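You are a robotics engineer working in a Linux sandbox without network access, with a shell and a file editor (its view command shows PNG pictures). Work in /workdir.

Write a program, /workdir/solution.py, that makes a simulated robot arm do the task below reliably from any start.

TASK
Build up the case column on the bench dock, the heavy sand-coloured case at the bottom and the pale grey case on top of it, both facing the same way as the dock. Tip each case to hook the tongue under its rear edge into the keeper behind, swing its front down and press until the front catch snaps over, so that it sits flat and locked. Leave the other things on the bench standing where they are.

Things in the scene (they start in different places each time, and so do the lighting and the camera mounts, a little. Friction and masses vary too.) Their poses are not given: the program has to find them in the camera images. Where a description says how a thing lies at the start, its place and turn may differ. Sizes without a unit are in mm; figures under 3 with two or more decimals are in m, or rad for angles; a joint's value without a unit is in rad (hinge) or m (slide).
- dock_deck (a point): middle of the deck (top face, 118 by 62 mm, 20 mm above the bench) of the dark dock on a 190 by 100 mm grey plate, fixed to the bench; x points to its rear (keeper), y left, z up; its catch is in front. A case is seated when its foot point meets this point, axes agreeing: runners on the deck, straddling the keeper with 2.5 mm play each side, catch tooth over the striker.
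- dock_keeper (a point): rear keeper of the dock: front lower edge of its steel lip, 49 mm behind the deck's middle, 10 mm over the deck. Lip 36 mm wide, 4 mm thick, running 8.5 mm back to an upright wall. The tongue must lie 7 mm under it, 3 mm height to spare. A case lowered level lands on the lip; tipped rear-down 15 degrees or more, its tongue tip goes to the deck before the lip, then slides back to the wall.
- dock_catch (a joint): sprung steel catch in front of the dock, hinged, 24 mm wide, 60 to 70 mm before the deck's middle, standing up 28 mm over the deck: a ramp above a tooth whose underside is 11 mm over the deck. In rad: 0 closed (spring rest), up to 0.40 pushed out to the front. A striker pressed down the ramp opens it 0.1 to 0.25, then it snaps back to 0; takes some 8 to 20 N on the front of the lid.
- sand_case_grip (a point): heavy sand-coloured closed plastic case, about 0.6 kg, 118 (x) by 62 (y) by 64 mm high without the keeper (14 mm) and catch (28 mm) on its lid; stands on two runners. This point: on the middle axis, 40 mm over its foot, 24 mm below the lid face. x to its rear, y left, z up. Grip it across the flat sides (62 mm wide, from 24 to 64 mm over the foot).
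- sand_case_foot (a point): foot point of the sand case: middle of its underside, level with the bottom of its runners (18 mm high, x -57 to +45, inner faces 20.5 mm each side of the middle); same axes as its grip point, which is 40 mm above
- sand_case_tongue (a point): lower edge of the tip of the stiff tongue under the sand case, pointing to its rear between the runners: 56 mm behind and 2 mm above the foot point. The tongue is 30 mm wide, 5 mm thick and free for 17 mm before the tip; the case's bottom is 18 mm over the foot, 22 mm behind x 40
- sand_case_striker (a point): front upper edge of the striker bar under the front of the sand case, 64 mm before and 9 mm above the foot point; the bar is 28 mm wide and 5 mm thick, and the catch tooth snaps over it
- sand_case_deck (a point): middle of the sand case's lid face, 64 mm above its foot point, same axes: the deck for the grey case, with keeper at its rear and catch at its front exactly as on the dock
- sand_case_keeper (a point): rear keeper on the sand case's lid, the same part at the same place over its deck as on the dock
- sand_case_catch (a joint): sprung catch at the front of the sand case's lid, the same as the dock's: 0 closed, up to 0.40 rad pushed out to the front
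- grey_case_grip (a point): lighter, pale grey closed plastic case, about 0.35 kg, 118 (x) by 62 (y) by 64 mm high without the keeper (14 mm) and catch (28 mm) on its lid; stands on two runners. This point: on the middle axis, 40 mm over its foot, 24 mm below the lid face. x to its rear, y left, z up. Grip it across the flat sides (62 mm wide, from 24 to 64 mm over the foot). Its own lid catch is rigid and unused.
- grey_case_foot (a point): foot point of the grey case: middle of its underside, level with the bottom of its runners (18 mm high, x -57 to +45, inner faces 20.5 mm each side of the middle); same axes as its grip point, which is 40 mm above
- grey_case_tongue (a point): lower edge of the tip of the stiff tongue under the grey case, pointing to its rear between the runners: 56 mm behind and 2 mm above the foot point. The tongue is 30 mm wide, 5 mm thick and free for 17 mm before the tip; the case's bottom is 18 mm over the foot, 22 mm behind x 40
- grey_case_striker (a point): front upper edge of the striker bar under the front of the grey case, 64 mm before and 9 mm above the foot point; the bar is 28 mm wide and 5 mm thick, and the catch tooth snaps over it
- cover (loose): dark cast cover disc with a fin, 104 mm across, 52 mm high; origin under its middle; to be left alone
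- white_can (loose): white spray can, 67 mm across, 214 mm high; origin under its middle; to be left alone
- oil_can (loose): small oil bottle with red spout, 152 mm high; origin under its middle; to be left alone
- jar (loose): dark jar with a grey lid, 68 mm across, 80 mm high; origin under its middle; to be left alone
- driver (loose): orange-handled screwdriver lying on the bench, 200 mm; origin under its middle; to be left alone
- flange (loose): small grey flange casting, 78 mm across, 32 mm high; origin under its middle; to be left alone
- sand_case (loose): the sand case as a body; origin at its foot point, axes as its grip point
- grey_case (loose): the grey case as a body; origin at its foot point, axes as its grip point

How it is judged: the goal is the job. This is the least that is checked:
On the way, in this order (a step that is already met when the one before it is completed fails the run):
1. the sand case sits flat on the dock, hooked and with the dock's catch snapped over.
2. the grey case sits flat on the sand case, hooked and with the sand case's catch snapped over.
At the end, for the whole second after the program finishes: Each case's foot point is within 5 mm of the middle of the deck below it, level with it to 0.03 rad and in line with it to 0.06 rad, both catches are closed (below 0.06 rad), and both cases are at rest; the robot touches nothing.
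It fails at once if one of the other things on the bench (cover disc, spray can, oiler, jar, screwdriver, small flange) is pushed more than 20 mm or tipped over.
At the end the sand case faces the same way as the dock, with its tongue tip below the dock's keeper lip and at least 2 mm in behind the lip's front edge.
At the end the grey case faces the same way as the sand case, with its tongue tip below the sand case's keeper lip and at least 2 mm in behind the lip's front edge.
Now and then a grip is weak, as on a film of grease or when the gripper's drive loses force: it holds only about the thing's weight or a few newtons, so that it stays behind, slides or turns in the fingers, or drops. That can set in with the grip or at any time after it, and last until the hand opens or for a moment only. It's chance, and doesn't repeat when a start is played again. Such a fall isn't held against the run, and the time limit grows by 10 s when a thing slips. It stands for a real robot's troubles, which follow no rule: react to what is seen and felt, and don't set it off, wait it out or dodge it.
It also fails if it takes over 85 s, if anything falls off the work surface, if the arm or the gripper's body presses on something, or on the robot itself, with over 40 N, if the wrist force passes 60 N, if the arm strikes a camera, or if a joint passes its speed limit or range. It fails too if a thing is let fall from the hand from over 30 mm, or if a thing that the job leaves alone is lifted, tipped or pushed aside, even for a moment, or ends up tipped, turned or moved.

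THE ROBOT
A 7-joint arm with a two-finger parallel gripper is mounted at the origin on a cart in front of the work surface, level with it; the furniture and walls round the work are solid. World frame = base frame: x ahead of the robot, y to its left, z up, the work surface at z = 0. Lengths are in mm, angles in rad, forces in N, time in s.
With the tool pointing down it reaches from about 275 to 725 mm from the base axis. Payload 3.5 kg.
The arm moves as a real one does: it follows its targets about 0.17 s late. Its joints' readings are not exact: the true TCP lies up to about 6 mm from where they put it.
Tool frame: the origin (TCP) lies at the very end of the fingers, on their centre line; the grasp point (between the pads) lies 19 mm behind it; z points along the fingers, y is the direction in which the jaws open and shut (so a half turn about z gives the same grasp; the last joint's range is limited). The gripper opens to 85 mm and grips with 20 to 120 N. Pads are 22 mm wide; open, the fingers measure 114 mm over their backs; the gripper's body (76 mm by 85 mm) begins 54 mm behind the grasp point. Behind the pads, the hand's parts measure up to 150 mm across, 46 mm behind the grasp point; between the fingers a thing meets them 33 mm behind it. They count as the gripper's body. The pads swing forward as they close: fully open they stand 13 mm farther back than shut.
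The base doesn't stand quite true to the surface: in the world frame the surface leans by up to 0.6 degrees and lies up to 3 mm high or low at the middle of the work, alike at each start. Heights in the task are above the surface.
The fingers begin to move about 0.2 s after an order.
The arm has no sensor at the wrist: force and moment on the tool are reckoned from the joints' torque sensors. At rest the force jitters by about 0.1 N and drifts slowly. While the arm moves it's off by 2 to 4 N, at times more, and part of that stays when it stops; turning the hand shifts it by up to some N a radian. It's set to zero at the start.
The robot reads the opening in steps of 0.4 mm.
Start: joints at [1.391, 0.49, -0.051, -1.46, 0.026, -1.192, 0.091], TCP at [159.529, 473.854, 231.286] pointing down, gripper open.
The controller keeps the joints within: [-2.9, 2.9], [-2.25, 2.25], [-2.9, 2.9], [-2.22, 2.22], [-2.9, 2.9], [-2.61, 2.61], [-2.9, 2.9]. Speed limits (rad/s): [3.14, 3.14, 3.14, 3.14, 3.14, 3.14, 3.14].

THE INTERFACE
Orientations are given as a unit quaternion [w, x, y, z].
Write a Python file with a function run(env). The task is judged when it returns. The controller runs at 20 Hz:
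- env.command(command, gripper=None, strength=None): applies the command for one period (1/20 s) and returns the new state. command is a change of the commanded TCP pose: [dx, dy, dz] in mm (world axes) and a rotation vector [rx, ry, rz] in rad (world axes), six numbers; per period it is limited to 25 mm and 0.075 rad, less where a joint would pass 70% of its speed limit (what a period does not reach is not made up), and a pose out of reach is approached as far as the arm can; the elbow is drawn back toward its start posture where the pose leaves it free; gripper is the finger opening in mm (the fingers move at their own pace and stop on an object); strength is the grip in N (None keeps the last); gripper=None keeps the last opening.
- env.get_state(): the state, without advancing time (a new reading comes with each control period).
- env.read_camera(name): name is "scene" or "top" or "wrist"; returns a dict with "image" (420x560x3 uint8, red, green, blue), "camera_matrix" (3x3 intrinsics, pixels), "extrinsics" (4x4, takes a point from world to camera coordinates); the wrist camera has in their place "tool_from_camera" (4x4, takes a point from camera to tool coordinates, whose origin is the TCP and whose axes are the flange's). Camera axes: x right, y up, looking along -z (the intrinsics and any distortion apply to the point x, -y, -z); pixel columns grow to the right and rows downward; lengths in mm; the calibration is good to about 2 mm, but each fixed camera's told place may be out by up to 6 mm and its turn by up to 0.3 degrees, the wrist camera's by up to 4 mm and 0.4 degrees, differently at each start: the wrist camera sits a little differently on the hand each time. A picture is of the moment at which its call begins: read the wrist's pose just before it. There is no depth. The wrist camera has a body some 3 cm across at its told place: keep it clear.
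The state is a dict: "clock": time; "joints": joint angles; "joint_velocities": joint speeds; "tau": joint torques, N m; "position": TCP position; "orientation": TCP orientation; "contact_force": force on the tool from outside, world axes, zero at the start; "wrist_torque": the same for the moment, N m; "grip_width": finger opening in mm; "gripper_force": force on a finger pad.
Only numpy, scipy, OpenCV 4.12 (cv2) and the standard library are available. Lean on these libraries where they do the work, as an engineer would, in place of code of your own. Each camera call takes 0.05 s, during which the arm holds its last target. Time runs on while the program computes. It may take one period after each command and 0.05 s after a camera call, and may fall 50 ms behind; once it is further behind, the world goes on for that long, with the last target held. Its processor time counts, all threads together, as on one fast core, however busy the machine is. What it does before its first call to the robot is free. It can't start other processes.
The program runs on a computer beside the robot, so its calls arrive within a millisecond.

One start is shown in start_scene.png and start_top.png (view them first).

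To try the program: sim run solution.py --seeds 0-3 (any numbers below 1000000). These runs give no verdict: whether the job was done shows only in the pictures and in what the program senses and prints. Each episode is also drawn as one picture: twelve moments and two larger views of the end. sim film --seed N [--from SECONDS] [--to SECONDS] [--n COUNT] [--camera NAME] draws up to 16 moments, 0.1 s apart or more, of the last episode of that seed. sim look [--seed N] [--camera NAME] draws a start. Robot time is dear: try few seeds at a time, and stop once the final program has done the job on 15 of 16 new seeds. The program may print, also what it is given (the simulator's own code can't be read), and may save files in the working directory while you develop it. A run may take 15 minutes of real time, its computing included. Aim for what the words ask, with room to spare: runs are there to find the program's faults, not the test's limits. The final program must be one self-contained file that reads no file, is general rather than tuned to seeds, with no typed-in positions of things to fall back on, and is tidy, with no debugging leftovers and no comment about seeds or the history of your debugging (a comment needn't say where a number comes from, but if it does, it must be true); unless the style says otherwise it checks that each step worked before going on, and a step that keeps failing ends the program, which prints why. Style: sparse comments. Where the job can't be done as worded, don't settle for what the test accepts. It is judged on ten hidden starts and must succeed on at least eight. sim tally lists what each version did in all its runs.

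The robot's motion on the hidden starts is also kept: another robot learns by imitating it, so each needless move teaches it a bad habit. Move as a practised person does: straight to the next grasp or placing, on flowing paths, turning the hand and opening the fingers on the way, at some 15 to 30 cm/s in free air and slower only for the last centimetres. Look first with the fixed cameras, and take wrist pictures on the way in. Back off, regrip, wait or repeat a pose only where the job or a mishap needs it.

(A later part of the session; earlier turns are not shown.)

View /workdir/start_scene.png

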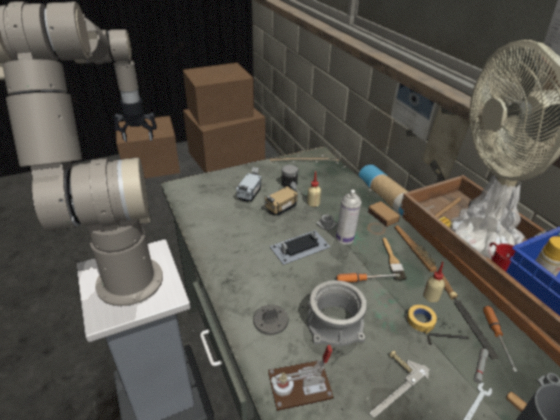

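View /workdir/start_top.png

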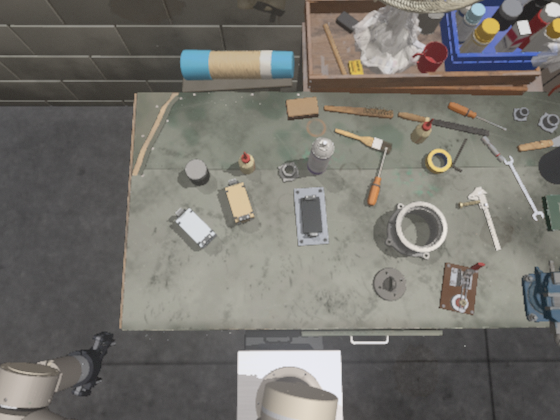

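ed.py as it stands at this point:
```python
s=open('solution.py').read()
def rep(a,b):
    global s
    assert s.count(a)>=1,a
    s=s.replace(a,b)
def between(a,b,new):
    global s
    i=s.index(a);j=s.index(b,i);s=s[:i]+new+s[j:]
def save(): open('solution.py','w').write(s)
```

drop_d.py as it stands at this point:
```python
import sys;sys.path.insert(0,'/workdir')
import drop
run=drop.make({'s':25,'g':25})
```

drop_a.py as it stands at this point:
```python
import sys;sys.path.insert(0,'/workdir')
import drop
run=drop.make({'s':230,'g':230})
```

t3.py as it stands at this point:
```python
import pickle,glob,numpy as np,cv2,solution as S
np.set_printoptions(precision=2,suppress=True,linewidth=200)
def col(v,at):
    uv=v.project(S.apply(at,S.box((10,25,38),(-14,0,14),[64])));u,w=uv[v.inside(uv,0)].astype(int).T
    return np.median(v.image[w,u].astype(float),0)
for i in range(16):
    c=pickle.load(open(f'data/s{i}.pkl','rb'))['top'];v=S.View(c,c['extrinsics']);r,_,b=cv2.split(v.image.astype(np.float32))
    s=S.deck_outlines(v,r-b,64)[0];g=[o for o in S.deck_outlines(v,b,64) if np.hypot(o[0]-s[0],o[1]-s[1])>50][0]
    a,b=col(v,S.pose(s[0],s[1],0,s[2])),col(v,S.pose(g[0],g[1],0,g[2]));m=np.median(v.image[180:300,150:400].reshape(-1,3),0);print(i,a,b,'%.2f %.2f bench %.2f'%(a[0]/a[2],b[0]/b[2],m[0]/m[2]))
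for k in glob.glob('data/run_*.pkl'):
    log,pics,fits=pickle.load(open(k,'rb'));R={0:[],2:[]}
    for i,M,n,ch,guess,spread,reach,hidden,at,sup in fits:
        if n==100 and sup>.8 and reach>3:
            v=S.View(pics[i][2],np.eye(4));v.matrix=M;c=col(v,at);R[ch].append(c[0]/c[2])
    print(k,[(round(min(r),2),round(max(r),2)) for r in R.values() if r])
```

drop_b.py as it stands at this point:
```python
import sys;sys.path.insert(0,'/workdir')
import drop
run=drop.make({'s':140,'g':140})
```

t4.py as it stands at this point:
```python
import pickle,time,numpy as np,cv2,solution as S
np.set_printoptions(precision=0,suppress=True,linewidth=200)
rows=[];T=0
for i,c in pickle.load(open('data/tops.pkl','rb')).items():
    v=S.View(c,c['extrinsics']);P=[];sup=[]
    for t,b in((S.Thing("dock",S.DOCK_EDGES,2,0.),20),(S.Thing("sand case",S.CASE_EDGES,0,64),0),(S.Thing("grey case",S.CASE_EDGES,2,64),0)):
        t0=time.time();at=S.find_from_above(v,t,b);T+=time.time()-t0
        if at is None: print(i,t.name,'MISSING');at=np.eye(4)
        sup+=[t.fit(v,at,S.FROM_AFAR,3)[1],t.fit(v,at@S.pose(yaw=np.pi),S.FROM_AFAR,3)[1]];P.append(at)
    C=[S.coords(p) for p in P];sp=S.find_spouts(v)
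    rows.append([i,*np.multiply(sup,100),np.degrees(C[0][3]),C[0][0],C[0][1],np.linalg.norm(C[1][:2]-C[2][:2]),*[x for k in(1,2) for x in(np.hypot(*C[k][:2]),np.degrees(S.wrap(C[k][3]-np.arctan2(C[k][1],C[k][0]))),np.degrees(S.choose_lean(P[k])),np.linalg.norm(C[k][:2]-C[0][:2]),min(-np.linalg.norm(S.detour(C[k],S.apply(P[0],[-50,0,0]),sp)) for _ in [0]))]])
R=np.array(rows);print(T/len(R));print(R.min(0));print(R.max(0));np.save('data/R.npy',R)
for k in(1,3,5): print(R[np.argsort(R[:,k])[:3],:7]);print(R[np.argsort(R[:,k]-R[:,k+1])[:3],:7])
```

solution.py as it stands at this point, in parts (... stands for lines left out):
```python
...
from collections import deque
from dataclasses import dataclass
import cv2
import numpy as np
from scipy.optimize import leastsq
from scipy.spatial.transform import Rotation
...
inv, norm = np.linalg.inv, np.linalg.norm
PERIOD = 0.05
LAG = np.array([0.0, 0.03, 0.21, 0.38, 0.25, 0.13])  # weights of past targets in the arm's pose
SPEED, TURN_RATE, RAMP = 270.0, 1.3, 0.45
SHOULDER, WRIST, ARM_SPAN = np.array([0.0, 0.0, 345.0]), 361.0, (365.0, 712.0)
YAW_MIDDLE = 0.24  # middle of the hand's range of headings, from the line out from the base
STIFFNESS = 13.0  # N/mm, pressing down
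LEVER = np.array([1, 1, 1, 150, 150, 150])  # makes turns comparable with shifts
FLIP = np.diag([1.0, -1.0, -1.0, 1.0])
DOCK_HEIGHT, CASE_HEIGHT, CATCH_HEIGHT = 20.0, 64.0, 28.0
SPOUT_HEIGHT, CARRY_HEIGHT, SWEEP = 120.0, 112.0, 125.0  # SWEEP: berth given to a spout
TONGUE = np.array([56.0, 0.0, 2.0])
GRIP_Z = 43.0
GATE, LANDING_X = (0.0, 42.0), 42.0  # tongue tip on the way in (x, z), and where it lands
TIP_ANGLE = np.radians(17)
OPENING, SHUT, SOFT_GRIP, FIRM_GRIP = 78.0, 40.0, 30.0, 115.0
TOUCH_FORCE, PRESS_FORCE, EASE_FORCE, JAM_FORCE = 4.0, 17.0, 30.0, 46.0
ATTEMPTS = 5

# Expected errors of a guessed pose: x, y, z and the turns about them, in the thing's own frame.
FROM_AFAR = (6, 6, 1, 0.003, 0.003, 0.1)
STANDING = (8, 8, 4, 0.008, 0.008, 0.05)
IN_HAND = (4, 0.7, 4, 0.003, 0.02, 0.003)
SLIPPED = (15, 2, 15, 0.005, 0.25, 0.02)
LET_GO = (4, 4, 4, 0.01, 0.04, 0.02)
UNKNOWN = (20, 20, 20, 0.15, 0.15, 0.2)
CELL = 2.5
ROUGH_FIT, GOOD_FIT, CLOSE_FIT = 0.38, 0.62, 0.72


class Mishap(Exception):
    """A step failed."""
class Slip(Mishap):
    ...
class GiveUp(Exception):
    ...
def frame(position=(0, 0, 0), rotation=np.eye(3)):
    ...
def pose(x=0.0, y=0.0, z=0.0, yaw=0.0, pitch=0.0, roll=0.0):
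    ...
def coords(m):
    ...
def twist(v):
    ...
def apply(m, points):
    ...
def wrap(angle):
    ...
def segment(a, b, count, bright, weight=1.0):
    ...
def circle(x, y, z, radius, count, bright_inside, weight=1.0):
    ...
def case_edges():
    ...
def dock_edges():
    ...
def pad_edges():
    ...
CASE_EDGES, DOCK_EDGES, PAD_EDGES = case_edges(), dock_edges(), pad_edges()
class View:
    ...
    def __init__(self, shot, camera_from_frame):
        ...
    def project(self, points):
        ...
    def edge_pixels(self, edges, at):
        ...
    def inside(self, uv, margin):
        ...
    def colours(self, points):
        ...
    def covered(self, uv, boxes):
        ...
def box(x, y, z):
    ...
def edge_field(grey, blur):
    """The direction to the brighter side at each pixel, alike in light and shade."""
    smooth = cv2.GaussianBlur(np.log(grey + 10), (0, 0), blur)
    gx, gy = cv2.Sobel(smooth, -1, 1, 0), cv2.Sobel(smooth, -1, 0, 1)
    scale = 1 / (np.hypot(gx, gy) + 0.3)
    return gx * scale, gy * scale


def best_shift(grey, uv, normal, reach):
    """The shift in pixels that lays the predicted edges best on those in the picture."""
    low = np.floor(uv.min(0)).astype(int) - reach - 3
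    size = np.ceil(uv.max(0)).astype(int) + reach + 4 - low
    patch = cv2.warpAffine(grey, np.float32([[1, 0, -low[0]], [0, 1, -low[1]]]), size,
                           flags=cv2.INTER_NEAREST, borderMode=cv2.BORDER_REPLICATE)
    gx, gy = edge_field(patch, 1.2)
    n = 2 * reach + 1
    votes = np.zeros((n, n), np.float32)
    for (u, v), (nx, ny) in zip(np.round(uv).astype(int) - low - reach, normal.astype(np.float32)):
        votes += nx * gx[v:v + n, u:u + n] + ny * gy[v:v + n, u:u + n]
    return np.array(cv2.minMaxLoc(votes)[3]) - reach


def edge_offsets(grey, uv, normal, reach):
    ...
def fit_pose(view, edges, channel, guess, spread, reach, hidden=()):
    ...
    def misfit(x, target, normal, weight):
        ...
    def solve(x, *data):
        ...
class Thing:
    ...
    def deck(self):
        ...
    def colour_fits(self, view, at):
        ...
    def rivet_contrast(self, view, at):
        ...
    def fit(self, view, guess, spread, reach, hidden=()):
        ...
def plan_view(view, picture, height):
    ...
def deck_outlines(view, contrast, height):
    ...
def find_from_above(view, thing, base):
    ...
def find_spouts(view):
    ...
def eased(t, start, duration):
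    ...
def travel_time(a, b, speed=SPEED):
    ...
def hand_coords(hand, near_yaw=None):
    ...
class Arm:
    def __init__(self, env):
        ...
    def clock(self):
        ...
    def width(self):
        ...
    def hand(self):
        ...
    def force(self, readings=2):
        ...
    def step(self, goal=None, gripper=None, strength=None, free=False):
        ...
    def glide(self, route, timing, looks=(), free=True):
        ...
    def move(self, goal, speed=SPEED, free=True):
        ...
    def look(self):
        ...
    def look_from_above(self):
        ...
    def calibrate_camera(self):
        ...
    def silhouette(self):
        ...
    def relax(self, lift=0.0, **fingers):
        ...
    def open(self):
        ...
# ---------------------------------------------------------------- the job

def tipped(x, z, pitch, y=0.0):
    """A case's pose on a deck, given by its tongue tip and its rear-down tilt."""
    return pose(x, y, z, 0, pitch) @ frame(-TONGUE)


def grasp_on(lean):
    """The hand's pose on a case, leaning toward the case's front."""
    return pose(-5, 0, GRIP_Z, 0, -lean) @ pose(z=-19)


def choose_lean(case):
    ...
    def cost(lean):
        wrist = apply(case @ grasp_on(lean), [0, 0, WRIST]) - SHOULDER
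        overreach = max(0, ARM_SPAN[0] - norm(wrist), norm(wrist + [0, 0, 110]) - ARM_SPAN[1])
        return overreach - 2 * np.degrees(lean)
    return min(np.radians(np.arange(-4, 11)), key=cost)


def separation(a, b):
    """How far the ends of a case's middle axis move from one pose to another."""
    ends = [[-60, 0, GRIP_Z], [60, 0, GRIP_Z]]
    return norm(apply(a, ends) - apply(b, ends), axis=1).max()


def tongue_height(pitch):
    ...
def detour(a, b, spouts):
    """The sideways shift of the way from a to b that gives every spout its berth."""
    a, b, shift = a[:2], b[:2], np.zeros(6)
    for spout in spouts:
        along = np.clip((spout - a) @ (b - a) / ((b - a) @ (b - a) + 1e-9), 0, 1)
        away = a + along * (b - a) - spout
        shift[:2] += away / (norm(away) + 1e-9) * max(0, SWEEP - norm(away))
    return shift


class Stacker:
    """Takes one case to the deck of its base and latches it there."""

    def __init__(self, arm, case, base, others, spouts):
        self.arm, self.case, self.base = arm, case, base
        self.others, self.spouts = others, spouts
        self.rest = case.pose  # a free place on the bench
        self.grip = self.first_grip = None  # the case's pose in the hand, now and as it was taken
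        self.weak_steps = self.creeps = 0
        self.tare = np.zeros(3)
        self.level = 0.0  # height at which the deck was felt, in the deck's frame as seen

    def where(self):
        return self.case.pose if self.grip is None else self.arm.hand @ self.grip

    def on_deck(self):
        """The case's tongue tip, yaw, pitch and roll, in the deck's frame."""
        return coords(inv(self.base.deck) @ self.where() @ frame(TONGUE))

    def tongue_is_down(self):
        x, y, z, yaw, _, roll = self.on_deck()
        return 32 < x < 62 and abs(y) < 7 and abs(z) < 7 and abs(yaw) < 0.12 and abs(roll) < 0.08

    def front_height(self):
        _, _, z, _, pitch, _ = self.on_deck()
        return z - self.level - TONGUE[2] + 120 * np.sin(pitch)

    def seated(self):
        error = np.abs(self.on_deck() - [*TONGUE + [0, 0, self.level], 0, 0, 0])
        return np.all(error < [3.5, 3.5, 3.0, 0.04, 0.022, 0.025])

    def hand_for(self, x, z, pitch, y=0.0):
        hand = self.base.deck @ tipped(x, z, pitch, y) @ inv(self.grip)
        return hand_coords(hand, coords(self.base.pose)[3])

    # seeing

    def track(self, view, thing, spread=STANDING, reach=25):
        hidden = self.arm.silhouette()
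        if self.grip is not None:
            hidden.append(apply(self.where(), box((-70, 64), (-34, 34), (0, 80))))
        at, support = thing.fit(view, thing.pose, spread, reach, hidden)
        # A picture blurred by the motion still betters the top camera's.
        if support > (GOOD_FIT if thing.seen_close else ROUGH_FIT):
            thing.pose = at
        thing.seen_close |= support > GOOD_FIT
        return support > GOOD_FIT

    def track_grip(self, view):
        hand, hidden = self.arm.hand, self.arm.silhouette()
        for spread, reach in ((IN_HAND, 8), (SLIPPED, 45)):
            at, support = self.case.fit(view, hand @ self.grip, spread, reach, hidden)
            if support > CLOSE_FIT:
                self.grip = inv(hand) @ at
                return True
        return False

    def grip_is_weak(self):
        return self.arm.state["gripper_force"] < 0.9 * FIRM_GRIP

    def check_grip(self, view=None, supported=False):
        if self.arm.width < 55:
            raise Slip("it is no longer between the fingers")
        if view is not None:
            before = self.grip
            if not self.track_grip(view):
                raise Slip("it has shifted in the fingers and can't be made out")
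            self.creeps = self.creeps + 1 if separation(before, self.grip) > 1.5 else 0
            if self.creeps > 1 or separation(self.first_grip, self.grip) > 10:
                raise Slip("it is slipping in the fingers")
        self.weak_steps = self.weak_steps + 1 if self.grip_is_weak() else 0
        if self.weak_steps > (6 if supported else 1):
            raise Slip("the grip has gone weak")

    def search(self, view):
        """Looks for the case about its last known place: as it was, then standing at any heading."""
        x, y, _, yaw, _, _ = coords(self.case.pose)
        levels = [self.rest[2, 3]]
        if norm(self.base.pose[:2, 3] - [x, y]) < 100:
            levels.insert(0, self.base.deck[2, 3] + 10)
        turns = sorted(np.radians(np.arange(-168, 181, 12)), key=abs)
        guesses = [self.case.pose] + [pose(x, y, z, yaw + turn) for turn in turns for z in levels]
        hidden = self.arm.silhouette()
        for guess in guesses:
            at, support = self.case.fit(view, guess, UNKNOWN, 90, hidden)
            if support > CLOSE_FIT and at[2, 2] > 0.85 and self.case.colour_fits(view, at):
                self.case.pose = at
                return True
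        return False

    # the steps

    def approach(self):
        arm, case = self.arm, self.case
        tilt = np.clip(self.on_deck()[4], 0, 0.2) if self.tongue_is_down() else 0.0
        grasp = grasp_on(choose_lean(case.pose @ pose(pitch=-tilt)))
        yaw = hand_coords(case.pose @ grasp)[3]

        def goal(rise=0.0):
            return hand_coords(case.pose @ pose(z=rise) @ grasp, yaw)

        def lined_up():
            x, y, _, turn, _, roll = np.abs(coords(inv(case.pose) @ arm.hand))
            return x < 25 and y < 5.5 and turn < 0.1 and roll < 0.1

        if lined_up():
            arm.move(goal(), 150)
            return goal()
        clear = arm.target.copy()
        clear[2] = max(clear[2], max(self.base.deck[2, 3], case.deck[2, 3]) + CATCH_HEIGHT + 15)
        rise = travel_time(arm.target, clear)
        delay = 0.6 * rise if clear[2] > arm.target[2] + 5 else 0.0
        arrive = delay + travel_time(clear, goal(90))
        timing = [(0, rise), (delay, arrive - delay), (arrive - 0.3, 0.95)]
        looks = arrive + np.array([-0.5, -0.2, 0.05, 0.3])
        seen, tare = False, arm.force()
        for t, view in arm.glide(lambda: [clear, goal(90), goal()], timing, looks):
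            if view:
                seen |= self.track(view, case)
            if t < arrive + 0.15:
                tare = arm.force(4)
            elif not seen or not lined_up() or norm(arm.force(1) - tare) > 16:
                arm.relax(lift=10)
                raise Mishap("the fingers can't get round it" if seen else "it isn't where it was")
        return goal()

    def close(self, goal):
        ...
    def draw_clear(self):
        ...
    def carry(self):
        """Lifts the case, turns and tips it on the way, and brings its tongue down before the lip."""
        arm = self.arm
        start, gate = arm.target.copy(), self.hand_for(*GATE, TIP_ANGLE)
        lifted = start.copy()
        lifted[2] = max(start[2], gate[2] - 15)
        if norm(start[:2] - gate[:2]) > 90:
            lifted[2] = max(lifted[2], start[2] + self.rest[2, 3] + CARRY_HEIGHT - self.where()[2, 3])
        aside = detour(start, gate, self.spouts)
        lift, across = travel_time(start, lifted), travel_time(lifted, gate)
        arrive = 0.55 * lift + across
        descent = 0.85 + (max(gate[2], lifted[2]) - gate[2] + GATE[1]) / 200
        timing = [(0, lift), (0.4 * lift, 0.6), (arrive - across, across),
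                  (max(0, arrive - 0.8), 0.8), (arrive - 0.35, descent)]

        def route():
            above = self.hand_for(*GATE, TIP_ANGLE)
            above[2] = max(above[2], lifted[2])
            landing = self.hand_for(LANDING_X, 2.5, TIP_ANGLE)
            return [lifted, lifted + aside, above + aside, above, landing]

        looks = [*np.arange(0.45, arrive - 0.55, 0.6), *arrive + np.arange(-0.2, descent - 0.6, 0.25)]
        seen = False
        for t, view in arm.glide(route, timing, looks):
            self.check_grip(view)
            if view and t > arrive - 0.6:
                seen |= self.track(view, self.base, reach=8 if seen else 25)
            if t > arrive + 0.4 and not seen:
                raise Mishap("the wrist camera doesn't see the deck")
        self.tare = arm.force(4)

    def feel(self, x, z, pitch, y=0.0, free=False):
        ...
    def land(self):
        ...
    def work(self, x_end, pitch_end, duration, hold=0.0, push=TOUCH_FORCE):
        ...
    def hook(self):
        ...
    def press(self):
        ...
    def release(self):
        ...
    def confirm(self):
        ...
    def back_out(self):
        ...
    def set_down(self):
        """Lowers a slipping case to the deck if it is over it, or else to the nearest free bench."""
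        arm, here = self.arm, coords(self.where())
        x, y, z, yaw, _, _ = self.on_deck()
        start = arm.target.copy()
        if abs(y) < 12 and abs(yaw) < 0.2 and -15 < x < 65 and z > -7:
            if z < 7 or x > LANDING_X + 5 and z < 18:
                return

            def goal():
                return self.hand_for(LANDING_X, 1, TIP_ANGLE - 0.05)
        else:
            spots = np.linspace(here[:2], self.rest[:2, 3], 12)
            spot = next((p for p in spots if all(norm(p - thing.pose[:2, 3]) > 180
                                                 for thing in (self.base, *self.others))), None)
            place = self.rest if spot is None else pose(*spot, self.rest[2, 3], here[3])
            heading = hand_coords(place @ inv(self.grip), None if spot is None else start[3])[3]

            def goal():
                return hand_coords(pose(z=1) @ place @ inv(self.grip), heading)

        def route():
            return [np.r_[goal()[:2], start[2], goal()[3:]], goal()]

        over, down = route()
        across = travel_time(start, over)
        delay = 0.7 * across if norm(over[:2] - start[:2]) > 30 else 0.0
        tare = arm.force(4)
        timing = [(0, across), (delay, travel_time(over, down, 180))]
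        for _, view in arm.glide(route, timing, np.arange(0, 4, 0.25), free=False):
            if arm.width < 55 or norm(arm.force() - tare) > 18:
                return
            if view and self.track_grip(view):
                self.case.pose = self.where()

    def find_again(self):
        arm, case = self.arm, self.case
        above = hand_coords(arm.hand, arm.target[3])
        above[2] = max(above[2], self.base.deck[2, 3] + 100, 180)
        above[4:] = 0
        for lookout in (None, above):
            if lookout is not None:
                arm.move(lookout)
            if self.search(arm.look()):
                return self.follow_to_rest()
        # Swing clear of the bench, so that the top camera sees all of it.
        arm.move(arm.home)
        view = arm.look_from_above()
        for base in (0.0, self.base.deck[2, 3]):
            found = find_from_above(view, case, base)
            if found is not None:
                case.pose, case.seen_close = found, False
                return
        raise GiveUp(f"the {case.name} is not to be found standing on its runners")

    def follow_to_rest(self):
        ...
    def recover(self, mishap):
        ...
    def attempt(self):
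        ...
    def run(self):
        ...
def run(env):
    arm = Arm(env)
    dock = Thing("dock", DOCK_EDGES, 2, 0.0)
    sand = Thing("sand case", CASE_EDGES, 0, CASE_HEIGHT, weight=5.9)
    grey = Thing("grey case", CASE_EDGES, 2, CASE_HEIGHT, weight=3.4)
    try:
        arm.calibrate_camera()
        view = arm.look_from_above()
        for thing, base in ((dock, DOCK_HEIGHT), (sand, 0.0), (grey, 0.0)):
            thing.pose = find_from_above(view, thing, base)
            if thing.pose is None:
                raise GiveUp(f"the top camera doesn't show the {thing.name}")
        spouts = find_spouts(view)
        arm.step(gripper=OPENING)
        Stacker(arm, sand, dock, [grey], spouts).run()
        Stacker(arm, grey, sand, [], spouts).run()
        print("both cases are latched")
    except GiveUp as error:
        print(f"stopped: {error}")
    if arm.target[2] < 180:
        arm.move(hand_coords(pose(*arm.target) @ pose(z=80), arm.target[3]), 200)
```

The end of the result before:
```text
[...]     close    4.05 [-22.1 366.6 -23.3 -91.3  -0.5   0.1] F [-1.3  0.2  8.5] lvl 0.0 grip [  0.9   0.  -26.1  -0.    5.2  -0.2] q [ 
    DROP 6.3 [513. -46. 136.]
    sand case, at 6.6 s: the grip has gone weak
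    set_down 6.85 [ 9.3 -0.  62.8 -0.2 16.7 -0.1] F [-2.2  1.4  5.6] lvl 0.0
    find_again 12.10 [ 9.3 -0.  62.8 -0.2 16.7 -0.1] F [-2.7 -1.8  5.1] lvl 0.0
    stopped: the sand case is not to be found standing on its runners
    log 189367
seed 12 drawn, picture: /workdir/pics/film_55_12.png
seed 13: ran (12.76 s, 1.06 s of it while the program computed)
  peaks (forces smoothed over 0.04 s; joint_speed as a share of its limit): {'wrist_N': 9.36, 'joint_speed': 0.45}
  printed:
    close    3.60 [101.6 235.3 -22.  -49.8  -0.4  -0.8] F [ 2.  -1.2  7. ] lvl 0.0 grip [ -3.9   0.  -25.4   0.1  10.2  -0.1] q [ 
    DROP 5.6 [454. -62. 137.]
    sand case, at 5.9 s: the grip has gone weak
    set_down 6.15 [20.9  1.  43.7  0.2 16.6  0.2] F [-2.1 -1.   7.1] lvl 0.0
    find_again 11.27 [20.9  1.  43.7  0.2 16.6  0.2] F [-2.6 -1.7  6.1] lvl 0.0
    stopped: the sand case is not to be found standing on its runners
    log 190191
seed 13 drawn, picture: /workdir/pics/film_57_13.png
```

```bash
cd /workdir; python3 - <<'E'
import cv2,numpy as np,pickle
rows=[]
for k,f in(('187654','56_11'),('189367','55_12'),('190191','57_13')):
    log,pics,_=pickle.load(open(f'data/run_{k}.pkl','rb'))
    ims=[p[2]['image'][...,::-1] for p in pics[-4:]];ims[-1]=cv2.resize(ims[-1][130:310,160:400],(560,420),interpolation=cv2.INTER_CUBIC)
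    rows.append(np.hstack(ims))
cv2.imwrite('pics/a.png',cv2.resize(np.vstack(rows),None,fx=.8,fy=.8))
E
```

View /workdir/pics/a.png

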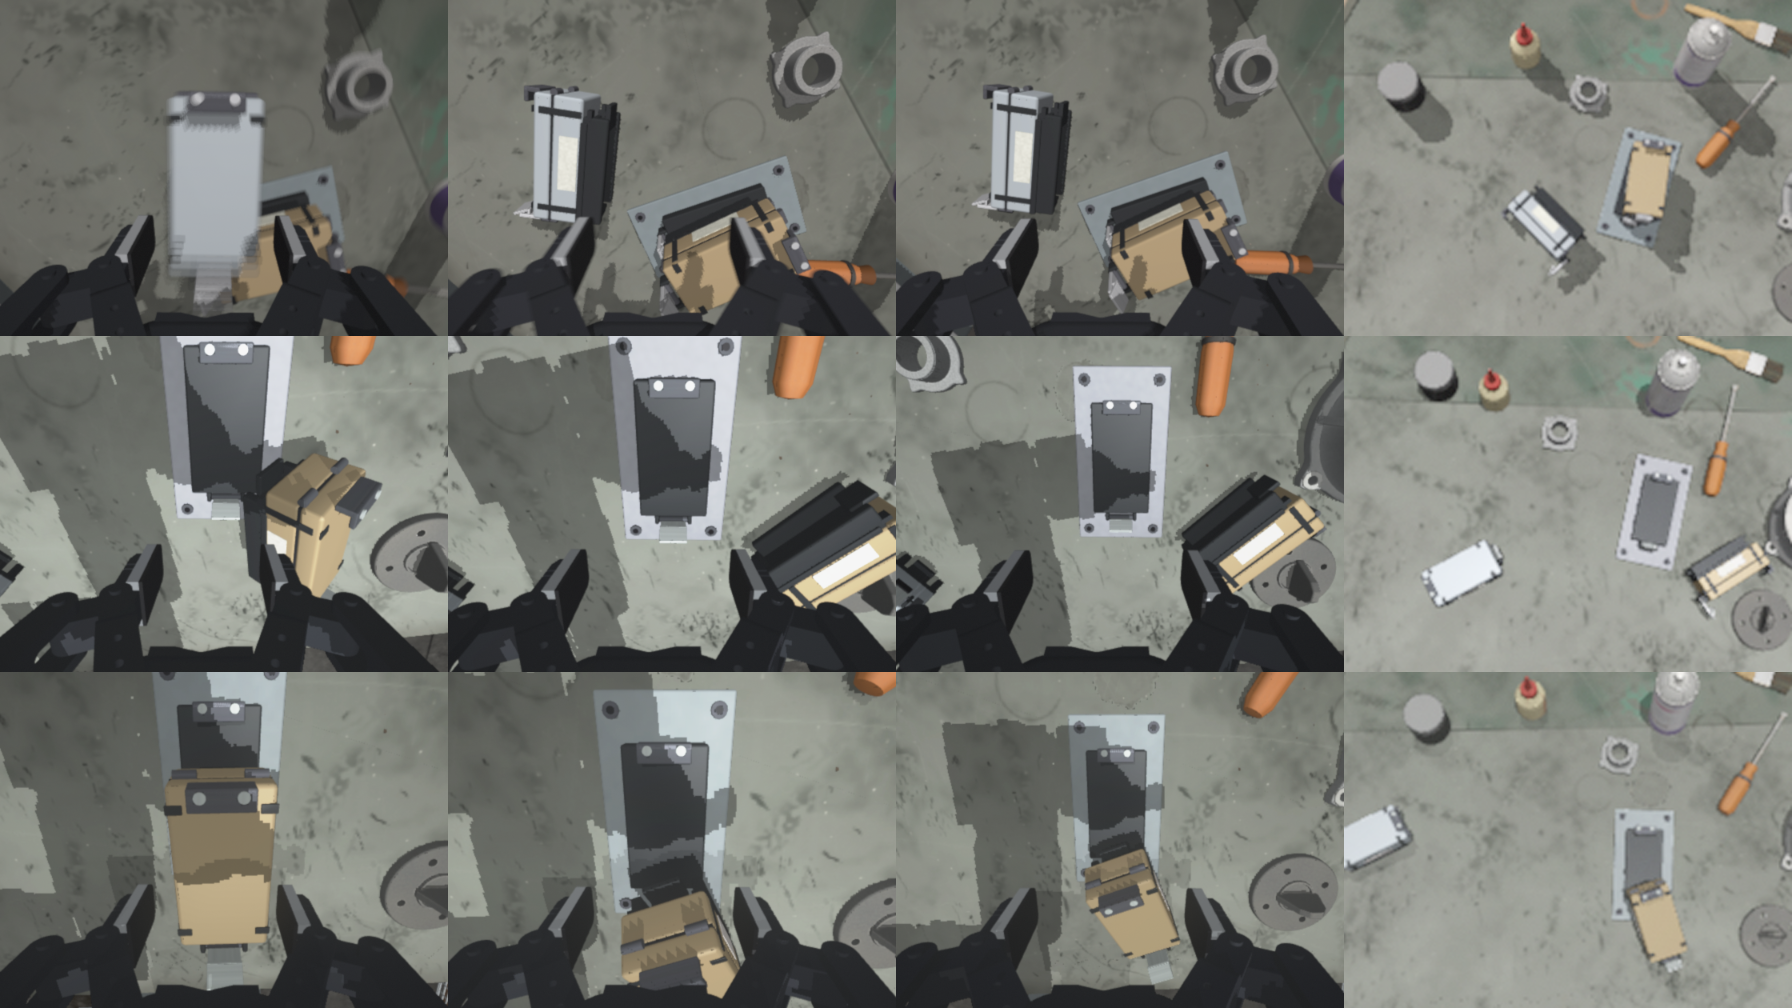

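```bash
cd /workdir; python3 - <<'E'
from ed import *
rep("< 0.9 * FIRM_GRIP","< 0.97 * FIRM_GRIP")
between("    def search(","    # the steps",'''    def search(self, view, turn_limit):
        """Looks for the case about its last known place: as it was, standing, or leaning."""
        x, y, _, yaw, _, _ = coords(self.case.pose)
        bench, deck = self.rest[2, 3], self.base.deck[2, 3]
        stances = [(bench, 0.0)]
        if norm(self.base.pose[:2, 3] - [x, y]) < 120:
            stances += [(deck + 10, 0.1), (deck + 10, -0.45), (deck + 10, 0.45)]
        turns = sorted(np.radians(np.arange(-turn_limit, turn_limit + 1, 12)), key=abs)
        guesses = [pose(x, y, z, yaw + turn, pitch) for turn in turns for z, pitch in stances]
        hidden = self.arm.silhouette()
        for guess in [self.case.pose, *guesses]:
            at, support = self.case.fit(view, guess, UNKNOWN, 100, hidden)
            if support > CLOSE_FIT and at[2, 2] > 0.75 and self.case.colour_fits(view, at):
                self.case.pose = at
                return True
        return False

''')
rep('''        above[2] = max(above[2], self.base.deck[2, 3] + 100, 180)
        above[4:] = 0
        for lookout in (None, above):
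            if lookout is not None:
                arm.move(lookout)
            if self.search(arm.look()):
                return self.follow_to_rest()
''','''        above[2] = max(above[2], self.base.deck[2, 3] + 130, 180)
        above[4:] = 0
        if self.search(arm.look(), 12):
            return self.follow_to_rest()
        arm.move(above)
        if self.search(arm.look(), 72):
            return self.follow_to_rest()
''')
between("        lifted = start.copy()","        aside = ",'''        far = norm(start[:2] - gate[:2]) > 90
        lifted = start.copy()
        lifted[2] += self.rest[2, 3] + CARRY_HEIGHT - self.where()[2, 3] if far else 0
        lifted[2] = max(lifted[2], start[2], gate[2] - (15 if far else -10))
''')
rep("arrive = 0.55 * lift + across","arrive = (0.55 if far else 0.9) * lift + across")
save()
E
cat > t6.py <<'E'
import pickle,glob,numpy as np,solution as S,time
np.set_printoptions(precision=1,suppress=True,linewidth=200)
log,pics,fits=pickle.load(open('data/run_190191.pkl','rb'))
class A: pass
i=len(pics)-2;f=[f for f in fits if f[0]==i][0];v=S.View(pics[i][2],np.eye(4));v.matrix=f[1];a=A();a.silhouette=lambda:f[7]
case=S.Thing("sand case",S.CASE_EDGES,0,64,pose=f[4]);dock=S.Thing("dock",S.DOCK_EDGES,2,0,pose=[g for g in fits if g[2]==148 and g[9]>.6][-1][8])
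k=S.Stacker(a,case,dock,[],[]);k.rest=S.pose(z=-4);t=time.time();print(k.search(v,72),S.coords(case.pose)*[1,1,1,57,57,57],time.time()-t)
for k in glob.glob('data/run_*.pkl'):
    F=np.array([s['gripper_force'] for s,*_ in pickle.load(open(k,'rb'))[0]]);print(k[9:15],np.histogram(F,[85,100,108,112,116,120,140])[0],end='; ')
E
OMP_NUM_THREADS=1 python3 t6.py
cat > fake.py <<'E'
import sys;sys.path.insert(0,'/workdir')
import numpy as np, solution as S, dev
# reports a weak pad force once per case, from a set tongue position until the hand opens
def make(when):
    def run(env):
        st={};weak=S.Stacker.grip_is_weak;rel=S.Stacker.release
        def w(self):
            n=self.case.name[0]
            if n not in st and when[n](*self.on_deck()): st[n]=True
            return st.get(n) or weak(self)
        def r(self):
            n=self.case.name[0]
            if n in st: st[n]=False
            rel(self)
        S.Stacker.grip_is_weak=w;S.Stacker.release=r;dev.run(env)
    return run
E
mk(){ printf "import sys;sys.path.insert(0,'/workdir')\nimport fake\nrun=fake.make({'s':lambda x,y,z,*a:$2,'g':lambda x,y,z,*a:$3})\n" > fake_$1.py; (sim run fake_$1.py --seeds $4 | grep -v '1 run' | cut -c1-100 > out_$1.txt) & }
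rm out_*; mk a "abs(y)<8 and z<40" "abs(y)<8 and z<40" 14; mk b "abs(y)<8 and z<3.5" "abs(y)<8 and z<3.5" 15;  mk c "abs(y)<8 and x>44" "abs(y)<70" 16; wait; cat out_?.txt
```

```text
False [451.2 -81.6  75.3  -3.8  17.1  -0.5] 0.613286018371582
190628 [  0   0   0   0   0 228]; 190761 [  0   0   0   0   0 115]; 190751 [  0   0   0   0   0 263]; 186170 [  1   0   0   0   0 210]; 189130 [  0   0   0   0   0 248]; 193518 [ 14   3   0   0   0 266]; 191616 [ 86   1   0   0   0 170]; 190191 [ 0  0  0  0  0 40]; 193116 [  0   0   0   0   0 231]; 188263 [  0   0   0   0   0 235]; 189367 [ 0  0  0  0  0 45]; 187654 [  0   0   0   0   0 173]; 189773 [  1   0   0   0   0 205]; 194246 [  0   0   0   0   0 232]; 187873 [  0   0   0   0   0 214]; 188593 [  0   0   0   0   0 234]; seed 14: ran (25.16 s, 0.06 s of it while the program computed)
  peaks (forces smoothed over 0.04 s; joint_speed as a share of its limit): {'wrist_N': 20.87, 'join
  printed:
    close    3.30 [-22.1 289.1 -23.3 176.2  -0.4   0.9] F [ 3.2 -0.4 15.8] lvl 0.0 grip [ -1.9   0.4
    sand case, at 7.2 s: the grip has gone weak
    set_down 7.60 [40.6 -1.3  3.5 -0.3 14.6 -0. ] F [-1.8 -1.6 -0.1] lvl 0.0
    find_again 8.00 [42.3 -3.   0.3 -0.3 13.9  0.1] F [ 0.9 -0.   6.3] lvl 0.0
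    close    8.80 [42.5 -3.1  0.3 -0.3 14.   0.1] F [0.8 0.4 7. ] lvl 0.0 grip [ -2.6   0.5 -24.7   
    hook     9.55 [55.5 -0.1  0.3 -0.  16.5 -0. ] F [-1.6 -0.1  7.7] lvl 0.3
    press    11.00 [56.1 -0.9  1.8 -0.   0.1 -0. ] F [ 0.1  3.7 25.6] lvl 0.3
    confirm  11.35 [55.9 -0.6  1.7 -0.   0.1  0.1] F [ 1.  -0.5  3.2] lvl 0.3
    close    15.40 [ 29.4 205.2 -82.9 150.7   0.6   0.4] F [-0.2 -0.9  4.4] lvl 0.0 grip [ -2.4   0.
    grey case, at 18.6 s: the grip has gone weak
    set_down 19.20 [40.  -0.4  1.3 -0.2 14.5  0.1] F [0.8 0.9 0.8] lvl 0.0
    find_again 19.60 [40.3 -1.3  0.2 -0.4 13.9  0.1] F [-0.5  1.3  2.1] lvl 0.0
    close    20.35 [40.7 -1.3  0.  -0.4 13.9  0.1] F [ 0.2 -1.3  5.6] lvl 0.0 grip [ -2.2   0.5 -24.
    hook     21.10 [55.2 -0.3 -0.1  0.  16.6  0. ] F [-1.  -0.1 12. ] lvl 0.0
    press    22.55 [55.4 -0.8  1.6 -0.1 -0.1 -0. ] F [-2.6  1.5 18.3] lvl 0.0
    confirm  22.90 [55.3 -0.7  1.6 -0.2 -0.1  0.2] F [0.3 0.7 3.1] lvl 0.0
    both cases are latched
    log 188721
seed 14 drawn, picture: /workdir/pics/film_60_14.png
seed 15: ran (31.6 s)
  peaks (forces smoothed over 0.04 s; joint_speed as a share of its limit): {'wrist_N': 20.35, 'join
  printed:
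    close    3.05 [-194.   325.5  -25.1   85.1    1.4    0.6] F [-2.1 -2.3 20.8] lvl 0.0 grip [ -3.2
    sand case, at 5.0 s: the grip has gone weak
    set_down 6.75 [-77.7 163.9 -18.1  14.6  -0.3   0. ] F [ 1.7 -1.6  1.1] lvl 0.0
    find_again 7.15 [-77.1 162.3 -23.2  14.4   0.7  -0.4] F [ 1.4 -3.4  8.2] lvl 0.0
    close    7.95 [-76.5 162.9 -23.   14.3   0.9  -0.4] F [-3.2  1.6 23.9] lvl 0.0 grip [ -2.7   0.7
    land     10.85 [43.5  0.2  2.   0.  16.9  0. ] F [-0.4  0.5  0.8] lvl 0.0
    sand case, at 10.8 s: the grip has gone weak
    set_down 10.85 [43.5  0.2  2.   0.  16.9  0. ] F [-0.4  0.5  0.8] lvl 0.0
    find_again 11.25 [46.8 -0.   1.2 -0.1 12.6 -0.1] F [-0.  -1.3  8.2] lvl 0.0
    close    12.05 [47.9  0.2  1.1 -0.2 12.2 -0. ] F [ 0.9 -0.9  9.3] lvl 0.0 grip [ -2.    0.6 -25.
    hook     13.65 [55.2  0.1  1.2 -0.  17.   0.1] F [-2.   0.4  3.2] lvl 1.1
    press    15.15 [56.9  0.7  3.2  0.1 -0.5  0.1] F [-1.2  3.8 20.4] lvl 1.1
    confirm  15.50 [56.3  0.7  3.3  0.2 -0.4 -0. ] F [0.6 0.6 6.5] lvl 1.1
    close    19.25 [-45.  396.1 -85.4 127.1   1.3   0. ] F [-0.9 -1.2  9.5] lvl 0.0 grip [ -1.9   0.
    grey case, at 19.5 s: the grip has gone weak
    set_down 19.85 [-44.7 397.9 -87.4 127.1   0.9  -0.6] F [-0.7  0.3  4.7] lvl 0.0
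    find_again 20.25 [-45.9 396.5 -85.2 127.1   1.2  -0. ] F [0.3 0.4 2.7] lvl 0.0
    close    21.00 [-46.  396.3 -85.3 127.    1.3  -0.1] F [-3.4  0.2  4.1] lvl 0.0 grip [ -2.    0.
    land     24.75 [42.8 -0.4  1.  -0.1 17.  -0. ] F [ 1.1  0.3 -1.1] lvl 0.0
    grey case, at 24.8 s: the grip has gone weak
    set_down 24.75 [42.8 -0.4  1.  -0.1 17.  -0. ] F [ 1.1  0.3 -1.1] lvl 0.0
    find_again 25.15 [45.9 -0.4  0.8  0.1 13.   0. ] F [1.7 0.2 2.7] lvl 0.0
    close    25.95 [46.8  0.4  0.7 -0.  12.7  0.1] F [-0.4  0.1  5.9] lvl 0.0 grip [ -1.8   0.5 -25.
    hook     27.55 [54.6 -0.1  0.6 -0.  17.1  0. ] F [-3.8  2.9  5.3] lvl 0.7
    press    29.05 [56.4  0.3  2.6  0.1 -0.   0. ] F [-4.1  1.8 19.9] lvl 0.7
    confirm  29.40 [56.3  0.3  2.7  0.1 -0.  -0. ] F [-1.4 -0.8  3. ] lvl 0.7
    both cases are latched
    log 185183
seed 15 drawn, picture: /workdir/pics/film_61_15.png
seed 16: ran (26.9 s)
  peaks (forces smoothed over 0.04 s; joint_speed as a share of its limit): {'wrist_N': 27.97, 'join
  printed:
    close    3.30 [-46.3 367.5 -22.4 -52.6  -0.3  -0.6] F [-0.1 -0.4  9.2] lvl 0.0 grip [ -3.9   0.3
    land     7.20 [42.3 -0.1  0.   0.1 17.  -0. ] F [-1.3  1.   8.4] lvl 0.0
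    hook     7.85 [54.6  0.8  0.1  0.1 17.   0. ] F [-1.1 -0.4 10.1] lvl 0.0
    sand case, at 7.8 s: the grip has gone weak
    set_down 7.85 [54.6  0.8  0.1  0.1 17.   0. ] F [-1.1 -0.4 10.1] lvl 0.0
    find_again 8.35 [57.   0.7  2.1 -0.   2.5 -0. ] F [-0.   1.7  8.5] lvl 0.0
    close    9.40 [58.   1.   1.6 -0.   1.2 -0. ] F [-4.3  0.   4. ] lvl 0.0 grip [ -2.    0.5 -26.9
    press    9.95 [58.3  0.8  2.   0.1 -0.1 -0. ] F [-3.7  7.6 33.1] lvl -0.2
    confirm  10.30 [56.4  0.7  1.9  0.   0.   0.1] F [0.9 0.1 5.1] lvl -0.2
    close    13.70 [162.3 396.2 -81.6  63.5   0.5  -0.7] F [-1.9 -1.1 12.8] lvl 0.0 grip [ -3.1   0.
    grey case, at 15.9 s: the grip has gone weak
    set_down 18.00 [104.1 192.3 -78.8   8.6  -1.1   0.3] F [-4.1  0.6 -1.2] lvl 0.0
    find_again 18.40 [105.5 191.1 -81.2   8.4  -0.2  -0.4] F [-2.6  0.1  3.4] lvl 0.0
    close    19.15 [105.9 191.3 -81.3   8.3  -0.1  -0.4] F [-3.8  1.7 19. ] lvl 0.0 grip [ -2.8   0.
    land     22.20 [43.  -0.2 -0.2  0.  16.9 -0. ] F [-2.7  2.   8.9] lvl -0.2
    hook     22.90 [55.4 -0.   0.2 -0.  16.8  0. ] F [-2.  -0.2  5.6] lvl -0.2
    press    24.35 [56.8 -0.2  1.9 -0.   0.  -0. ] F [-1.4  1.1 21.9] lvl -0.2
    confirm  24.70 [57.1 -0.2  1.9  0.1 -0.2 -0. ] F [0.6 1.  3.7] lvl -0.2
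    both cases are latched
    log 190586
seed 16 drawn, picture: /workdir/pics/film_59_16.png
```

```bash
cd /workdir; cat >> t6.py <<'E'
print();res=[]
for z in(10,30,50):
 for pitch in(-.7,-.45,-.2):
  for roll in(-.3,0,.3):
   for yaw in np.radians(np.arange(-36,49,12)):
    for x in (451,400):
     at,s=case.fit(v,S.pose(x,-81,z,yaw,pitch,roll),S.UNKNOWN,100,f[7]);res.append((s,x,z,pitch,roll,np.degrees(yaw),*S.coords(at)*[1,1,1,57,57,57]))
res=np.array(sorted(res)[::-1]);np.set_printoptions(precision=2);print(res[:12],(res[:,0]>.72).mean(),S.coords(dock.pose))
E
OMP_NUM_THREADS=1 python3 t6.py | tail -13
```

```text
190628 [  0   0   0   0   0 228]; 190761 [  0   0   0   0   0 115]; 190751 [  0   0   0   0   0 263]; 186170 [  1   0   0   0   0 210]; 188721 [  0   0   0   0   0 246]; 189130 [  0   0   0   0   0 248]; 193518 [ 14   3   0   0   0 266]; 191616 [ 86   1   0   0   0 170]; 190191 [ 0  0  0  0  0 40]; 193116 [  0   0   0   0   0 231]; 188263 [  0   0   0   0   0 235]; 185183 [  1   0   0   0   0 327]; 189367 [ 0  0  0  0  0 45]; 187654 [  0   0   0   0   0 173]; 190586 [  0   0   0   0   0 283]; 189773 [  1   0   0   0   0 205]; 194246 [  0   0   0   0   0 232]; 187873 [  0   0   0   0   0 214]; 188593 [  0   0   0   0   0 234]; 
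[[   0.94  400.     30.     -0.45    0.     12.    400.01  -94.9    17.74   17.77  -21.26   -0.94]
 [   0.94  400.     10.     -0.45    0.     12.    399.88  -94.91   17.58   17.78  -21.25   -0.94]
 [   0.92  400.     30.     -0.45    0.     24.    399.63  -95.07   17.36   17.66  -21.16   -1.08]
 [   0.82  451.     10.     -0.2     0.     24.    398.76  -97.51   20.66   18.64  -19.2    -1.83]
 [   0.69  451.     10.     -0.2     0.     12.    398.16  -91.86   21.92   15.64  -19.39    1.41]
 [   0.6   451.     10.     -0.45   -0.3    24.    404.77 -101.57   22.84   20.74  -20.85   -4.84]
 [   0.59  451.     30.     -0.45    0.     12.    397.21  -90.15   25.98   14.06  -17.77    2.73]
 [   0.59  451.     10.     -0.45    0.     12.    397.15  -90.17   25.91   14.06  -17.76    2.72]
 [   0.46  451.     30.     -0.45   -0.3    24.    412.   -143.42   14.25   35.91  -17.29  -16.87]
 [   0.43  451.     10.     -0.7     0.     12.    403.25  -94.6    22.56   15.28  -24.47    1.21]
 [   0.42  400.     50.     -0.2     0.     12.    396.35  -93.85   29.18   15.13  -15.8     0.86]
 [   0.41  400.     50.     -0.45    0.     12.    402.63 -107.67   61.09   16.35  -27.27   -0.21]] 0.009259259259259259 [483.81 -85.23  17.24  -0.07   0.01  -0.01]
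```

```bash
cd /workdir; python3 - <<'E'
from ed import *
rep('''            at, support = self.case.fit(view, guess, UNKNOWN, 100, hidden)
''','''            moved, _ = self.case.fit(view, guess, MOVED, 100, hidden)
            guess = pose(*moved[:2, 3], guess[2, 3], coords(moved)[3], *coords(guess)[4:])
            at, support = self.case.fit(view, guess, UNKNOWN, 8, hidden)
''')
rep("UNKNOWN = (","MOVED = (60, 60, 2, 0.003, 0.003, 0.1)\nUNKNOWN = (")
rep("[(deck + 10, 0.1), (deck + 10, -0.45), (deck + 10, 0.45)]","[(deck + 10, 0.1), (deck + 3, -0.35), (deck + 3, 0.35)]")
save()
E
cat > t6.py <<'E'
import pickle,glob,numpy as np,solution as S,time
np.set_printoptions(precision=1,suppress=True,linewidth=200)
class A: pass
for key in ('190191','190751','187654','186170','189367'):
  log,pics,fits=pickle.load(open(f'data/run_{key}.pkl','rb'))
  for i in sorted({f[0] for f in fits if f[6]==90}):
    f=[f for f in fits if f[0]==i][0];v=S.View(pics[i][2],np.eye(4));v.matrix=f[1];a=A();a.silhouette=lambda:f[7]
    case=S.Thing("sand case" if f[3]==0 else "grey case",S.CASE_EDGES,f[3],64,pose=f[4]);dock=S.Thing("dock",S.DOCK_EDGES,2,0 if f[3]==0 else 64,pose=max([g for g in fits if g[2]==148],key=lambda g:g[9])[8])
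    k=S.Stacker(a,case,dock,[],[]);k.rest=S.pose(z=-4);t=time.time();print(key,round(pics[i][1]['clock'],1),k.search(v,72),S.coords(case.pose)*[1,1,1,57,57,57],round(time.time()-t,2))
E
OMP_NUM_THREADS=1 python3 t6.py; sim run drop_d.py --seeds 13 | cut -c1-110 & sim run drop_a.py --seeds 17 | cut -c1-110; wait
```

```text
190191 6.6 False [451.2 -81.6  75.3  -3.8  17.1  -0.5] 0.8
190191 7.9 True [399.9 -94.9  17.6  17.8 -21.3  -0.9] 0.28
190751 5.6 True [501.4  71.4  -4.3  -6.5   0.7  -0.8] 0.08
190751 6.5 True [501.2  71.4  -4.7  -6.5   0.7  -0.7] 0.09
190751 23.6 True [408.6  78.2  -3.9  42.8   1.3  -0.1] 0.07
187654 6.1 False [483.  -48.1 110.3 -18.7  15.3  -0.2] 0.77
187654 7.2 True [473.5  35.2  -3.7 -30.2   0.3  -0.6] 0.04
187654 24.4 False [540.6  10.9 135.4  53.5  10.3  -0.6] 0.75
187654 25.3 False [540.6  10.9 135.4  53.5  10.3  -0.6] 0.77
186170 4.0 True [422.  300.4  -5.2   2.    0.8  -0.8] 0.03
186170 15.2 True [604.  205.8  -6.3   5.3   0.9  -0.8] 0.03
189367 7.3 False [ 498.3 -109.2   96.9  -11.5   16.6   -0.1] 0.74
189367 8.5 False [ 498.3 -109.2   96.9  -11.5   16.6   -0.1] 0.74
seed 13: stopped at 10.95 s: the force at the wrist passed 60 N (10.95 s, 0.37 s of it while the program compu
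  peaks (forces smoothed over 0.04 s; joint_speed as a share of its limit): {'wrist_N': 60.94, 'joint_speed': 
  printed:
    close    3.60 [101.6 235.3 -22.  -49.8  -0.4  -0.8] F [ 2.  -1.2  7. ] lvl 0.0 grip [ -3.9   0.  -25.4   0
    DROP 5.6 [454. -62. 137.]
    sand case, at 5.9 s: the grip has gone weak
    set_down 6.15 [20.9  1.  43.7  0.2 16.6  0.2] F [-2.1 -1.   7.1] lvl 0.0
    find_again 7.92 [-35.2   3.6  22.8  21.5 -22.2  -0.5] F [-1.   0.   5.8] lvl 0.0
    close    9.97 [-34.4   5.3  23.9  21.3 -21.8  -0.2] F [-8.3 -0.8 26.9] lvl 0.0 grip [  6.9   0.3 -23.    0
    sand case, at 10.3 s: the grip has gone weak
    set_down 10.87 [-10.5  33.4  45.9  20.3 -16.5  -0.7] F [  2.4 -46.9   4.8] lvl 0.0
    log 190191
seed 13 drawn, picture: /workdir/pics/film_62_13.png
1 run
seed 17: stopped at 24.23 s: the arm or the gripper's body pressed on something with over 40 N (gripper body o
  peaks (forces smoothed over 0.04 s; joint_speed as a share of its limit): {'wrist_N': 41.67, 'joint_speed': 
  printed:
    close    2.95 [-131.5  359.8  -22.2  -17.3   -0.1   -0.8] F [-5.3  2.1 14. ] lvl 0.0 grip [ -3.9   0.4 -25
    DROP 4.5 [431. 149. 136.]
    sand case, at 4.8 s: the grip has gone weak
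    set_down 5.05 [-28.9  83.7  82.2  -5.   12.2  -0.3] F [-0.7 -0.8  6.2] lvl 0.0
    find_again 6.25 [-49.1 115.2 -22.2  20.2   0.9  -0.5] F [-1.9 -0.1  6.8] lvl 0.0
    close    8.15 [-48.  115.5 -21.7  20.1   0.5  -0.6] F [-2.6  1.4 39. ] lvl 0.0 grip [ -0.7   0.5 -24.4   0
    land     11.00 [42.8 -0.4 -0.1 -0.  17.  -0. ] F [-0.8  0.9  7.9] lvl -0.1
    hook     11.70 [54.9  0.1 -0.1 -0.1 17.  -0. ] F [-2.1 -0.2  5.9] lvl -0.1
    press    13.20 [57.1 -0.1  2.   0.   0.1 -0. ] F [-0.9  2.3 25.8] lvl -0.1
    TUG rose 2.2 mm at -18.3 N
    confirm  15.95 [57.1 -0.1  2.   0.1 -0.  -0.1] F [-1.7 -1.4 10.4] lvl -0.1
    close    19.15 [ 66.5 314.6 -80.3 -15.8  -0.3  -0.1] F [-2.6  3.1 18.7] lvl 0.0 grip [ -2.4   0.4 -24.1   
    DROP 20.5 [554. 140. 154.]
    grey case, at 20.8 s: the grip has gone weak
    set_down 21.05 [23.4 94.1 46.7 -5.5 11.1 -0.1] F [ 1.4 -1.4  3.3] lvl 0.0
    find_again 22.65 [  1.5 116.  -82.4  19.3   0.4  -0.4] F [1.3 0.4 2.9] lvl 0.0
    grey case, at 24.2 s: the fingers can't get round it
    log 188398
seed 17 drawn, picture: /workdir/pics/film_63_17.png
1 run
```

```bash
cd /workdir; python3 - <<'E'
from ed import *
between("def grasp_on(","def separation(",'''def grasp_on(lean, along=0.0, up=0.0):
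    """The hand's pose on a case, leaning toward the case's front."""
    return pose(along - 5, 0, GRIP_Z + up, 0, -lean) @ pose(z=-19)


def room_for(hand, neighbours):
    """The least gap between the open hand's sides and the upper edges of neighbouring cases."""
    points = np.vstack([apply(inv(hand) @ other.pose, CASE_RIM) for other in neighbours])
    x, y, z = points[points[:, 2] > 0].T
    half_width = np.interp(z, (35, 60), (55, 75))
    return np.maximum(np.abs(x) - 22, np.abs(y) - half_width).min(initial=50)


def choose_grasp(case, neighbours):
    """Leaning to the front keeps the hand off things behind the dock, if the arm can reach so."""
    def lean_cost(lean):
        wrist = apply(case @ grasp_on(lean), [0, 0, WRIST]) - SHOULDER
        overreach = max(0, ARM_SPAN[0] - norm(wrist), norm(wrist + [0, 0, 110]) - ARM_SPAN[1])
        return overreach - 2 * np.degrees(lean)

    lean = min(np.radians(np.arange(-4, 11)), key=lean_cost)
    grasps = [grasp_on(lean, along, up) for up in (0, 8, 14) for along in (0, 12, 24)]
    return max(grasps, key=lambda grasp: min(6, room_for(case @ grasp, neighbours)))


''')
rep('''def best_shift(''','''CASE_RIM = np.vstack([box(np.linspace(-59, 59, 9), np.linspace(-31, 31, 5), (45, 64)),
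                      box((49, 61), (-18, 0, 18), [78]), box((-70, -60), (-12, 0, 12), (75, 92))])


def best_shift(''')
rep("grasp = grasp_on(choose_lean(case.pose @ pose(pitch=-tilt)))","grasp = choose_grasp(case.pose @ pose(pitch=-tilt), self.others)")
rep("        tilt = np.clip(self.on_deck()[4], 0, 0.2) if self.tongue_is_down() else 0.0\n","")
rep("case.pose @ pose(pitch=-tilt), self.others","case.pose, [self.other]")
rep("base, others, spouts","base, other, spouts");rep("self.others, self.spouts = others, spouts","self.other, self.spouts = other, spouts")
rep("(self.base, *self.others)","(self.base, self.other)")
rep("Stacker(arm, sand, dock, [grey], spouts)","Stacker(arm, sand, dock, grey, spouts)");rep("Stacker(arm, grey, sand, [], spouts)","Stacker(arm, grey, sand, sand, spouts)")
rep("[self.other]","self.other.pose")
rep("def room_for(hand, neighbours)","def room_for(hand, neighbour)");rep("upper edges of neighbouring cases","upper parts of the other case")
rep("np.vstack([apply(inv(hand) @ other.pose, CASE_RIM) for other in neighbours])","apply(inv(hand) @ neighbour, CASE_RIM)");rep("neighbours","neighbour")
save()
E
cat > t7.py <<'E'
import pickle,numpy as np,solution as S
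np.set_printoptions(precision=0,suppress=True,linewidth=200);rows=[]
for i,c in pickle.load(open('data/tops.pkl','rb')).items():
    v=S.View(c,c['extrinsics'])
    d,s,g=[S.find_from_above(v,t,b) for t,b in((S.Thing("dock",S.DOCK_EDGES,2,0.),20),(S.Thing("sand case",S.CASE_EDGES,0,64),0),(S.Thing("grey case",S.CASE_EDGES,2,64),0))]
    G=S.grasp_on(.17);rows.append([i,S.room_for(s@G,g),S.room_for(g@G,d),S.room_for(s@S.choose_grasp(s,g),g),S.room_for(g@S.choose_grasp(g,d),d)])
R=np.array(rows);print(R[np.argsort(R[:,1])[:6]],R[np.argsort(R[:,2])[:5]])
g=S.pose(-51,97.5,-20,.337);print(S.room_for(g@G,np.eye(4)),S.room_for(g@S.choose_grasp(g,np.eye(4)),np.eye(4)))
E
python3 t7.py
```

```text
[[187.   1.  50.   5.  50.]
 [117.   1.  50.   7.  50.]
 [ 14.   4.  50.   8.  50.]
 [178.   5.  50.   5.  50.]
 [168.   6.  50.   6.  50.]
 [  4.   7.  50.   7.  50.]] [[152.  50.  14.  50.  14.]
 [185.  50.  18.  50.  18.]
 [198.  50.  29.  50.  29.]
 [213.  50.  41.  50.  41.]
 [166.  50.  42.  50.  41.]]
-10.008629297454036 3.521373368551579
```

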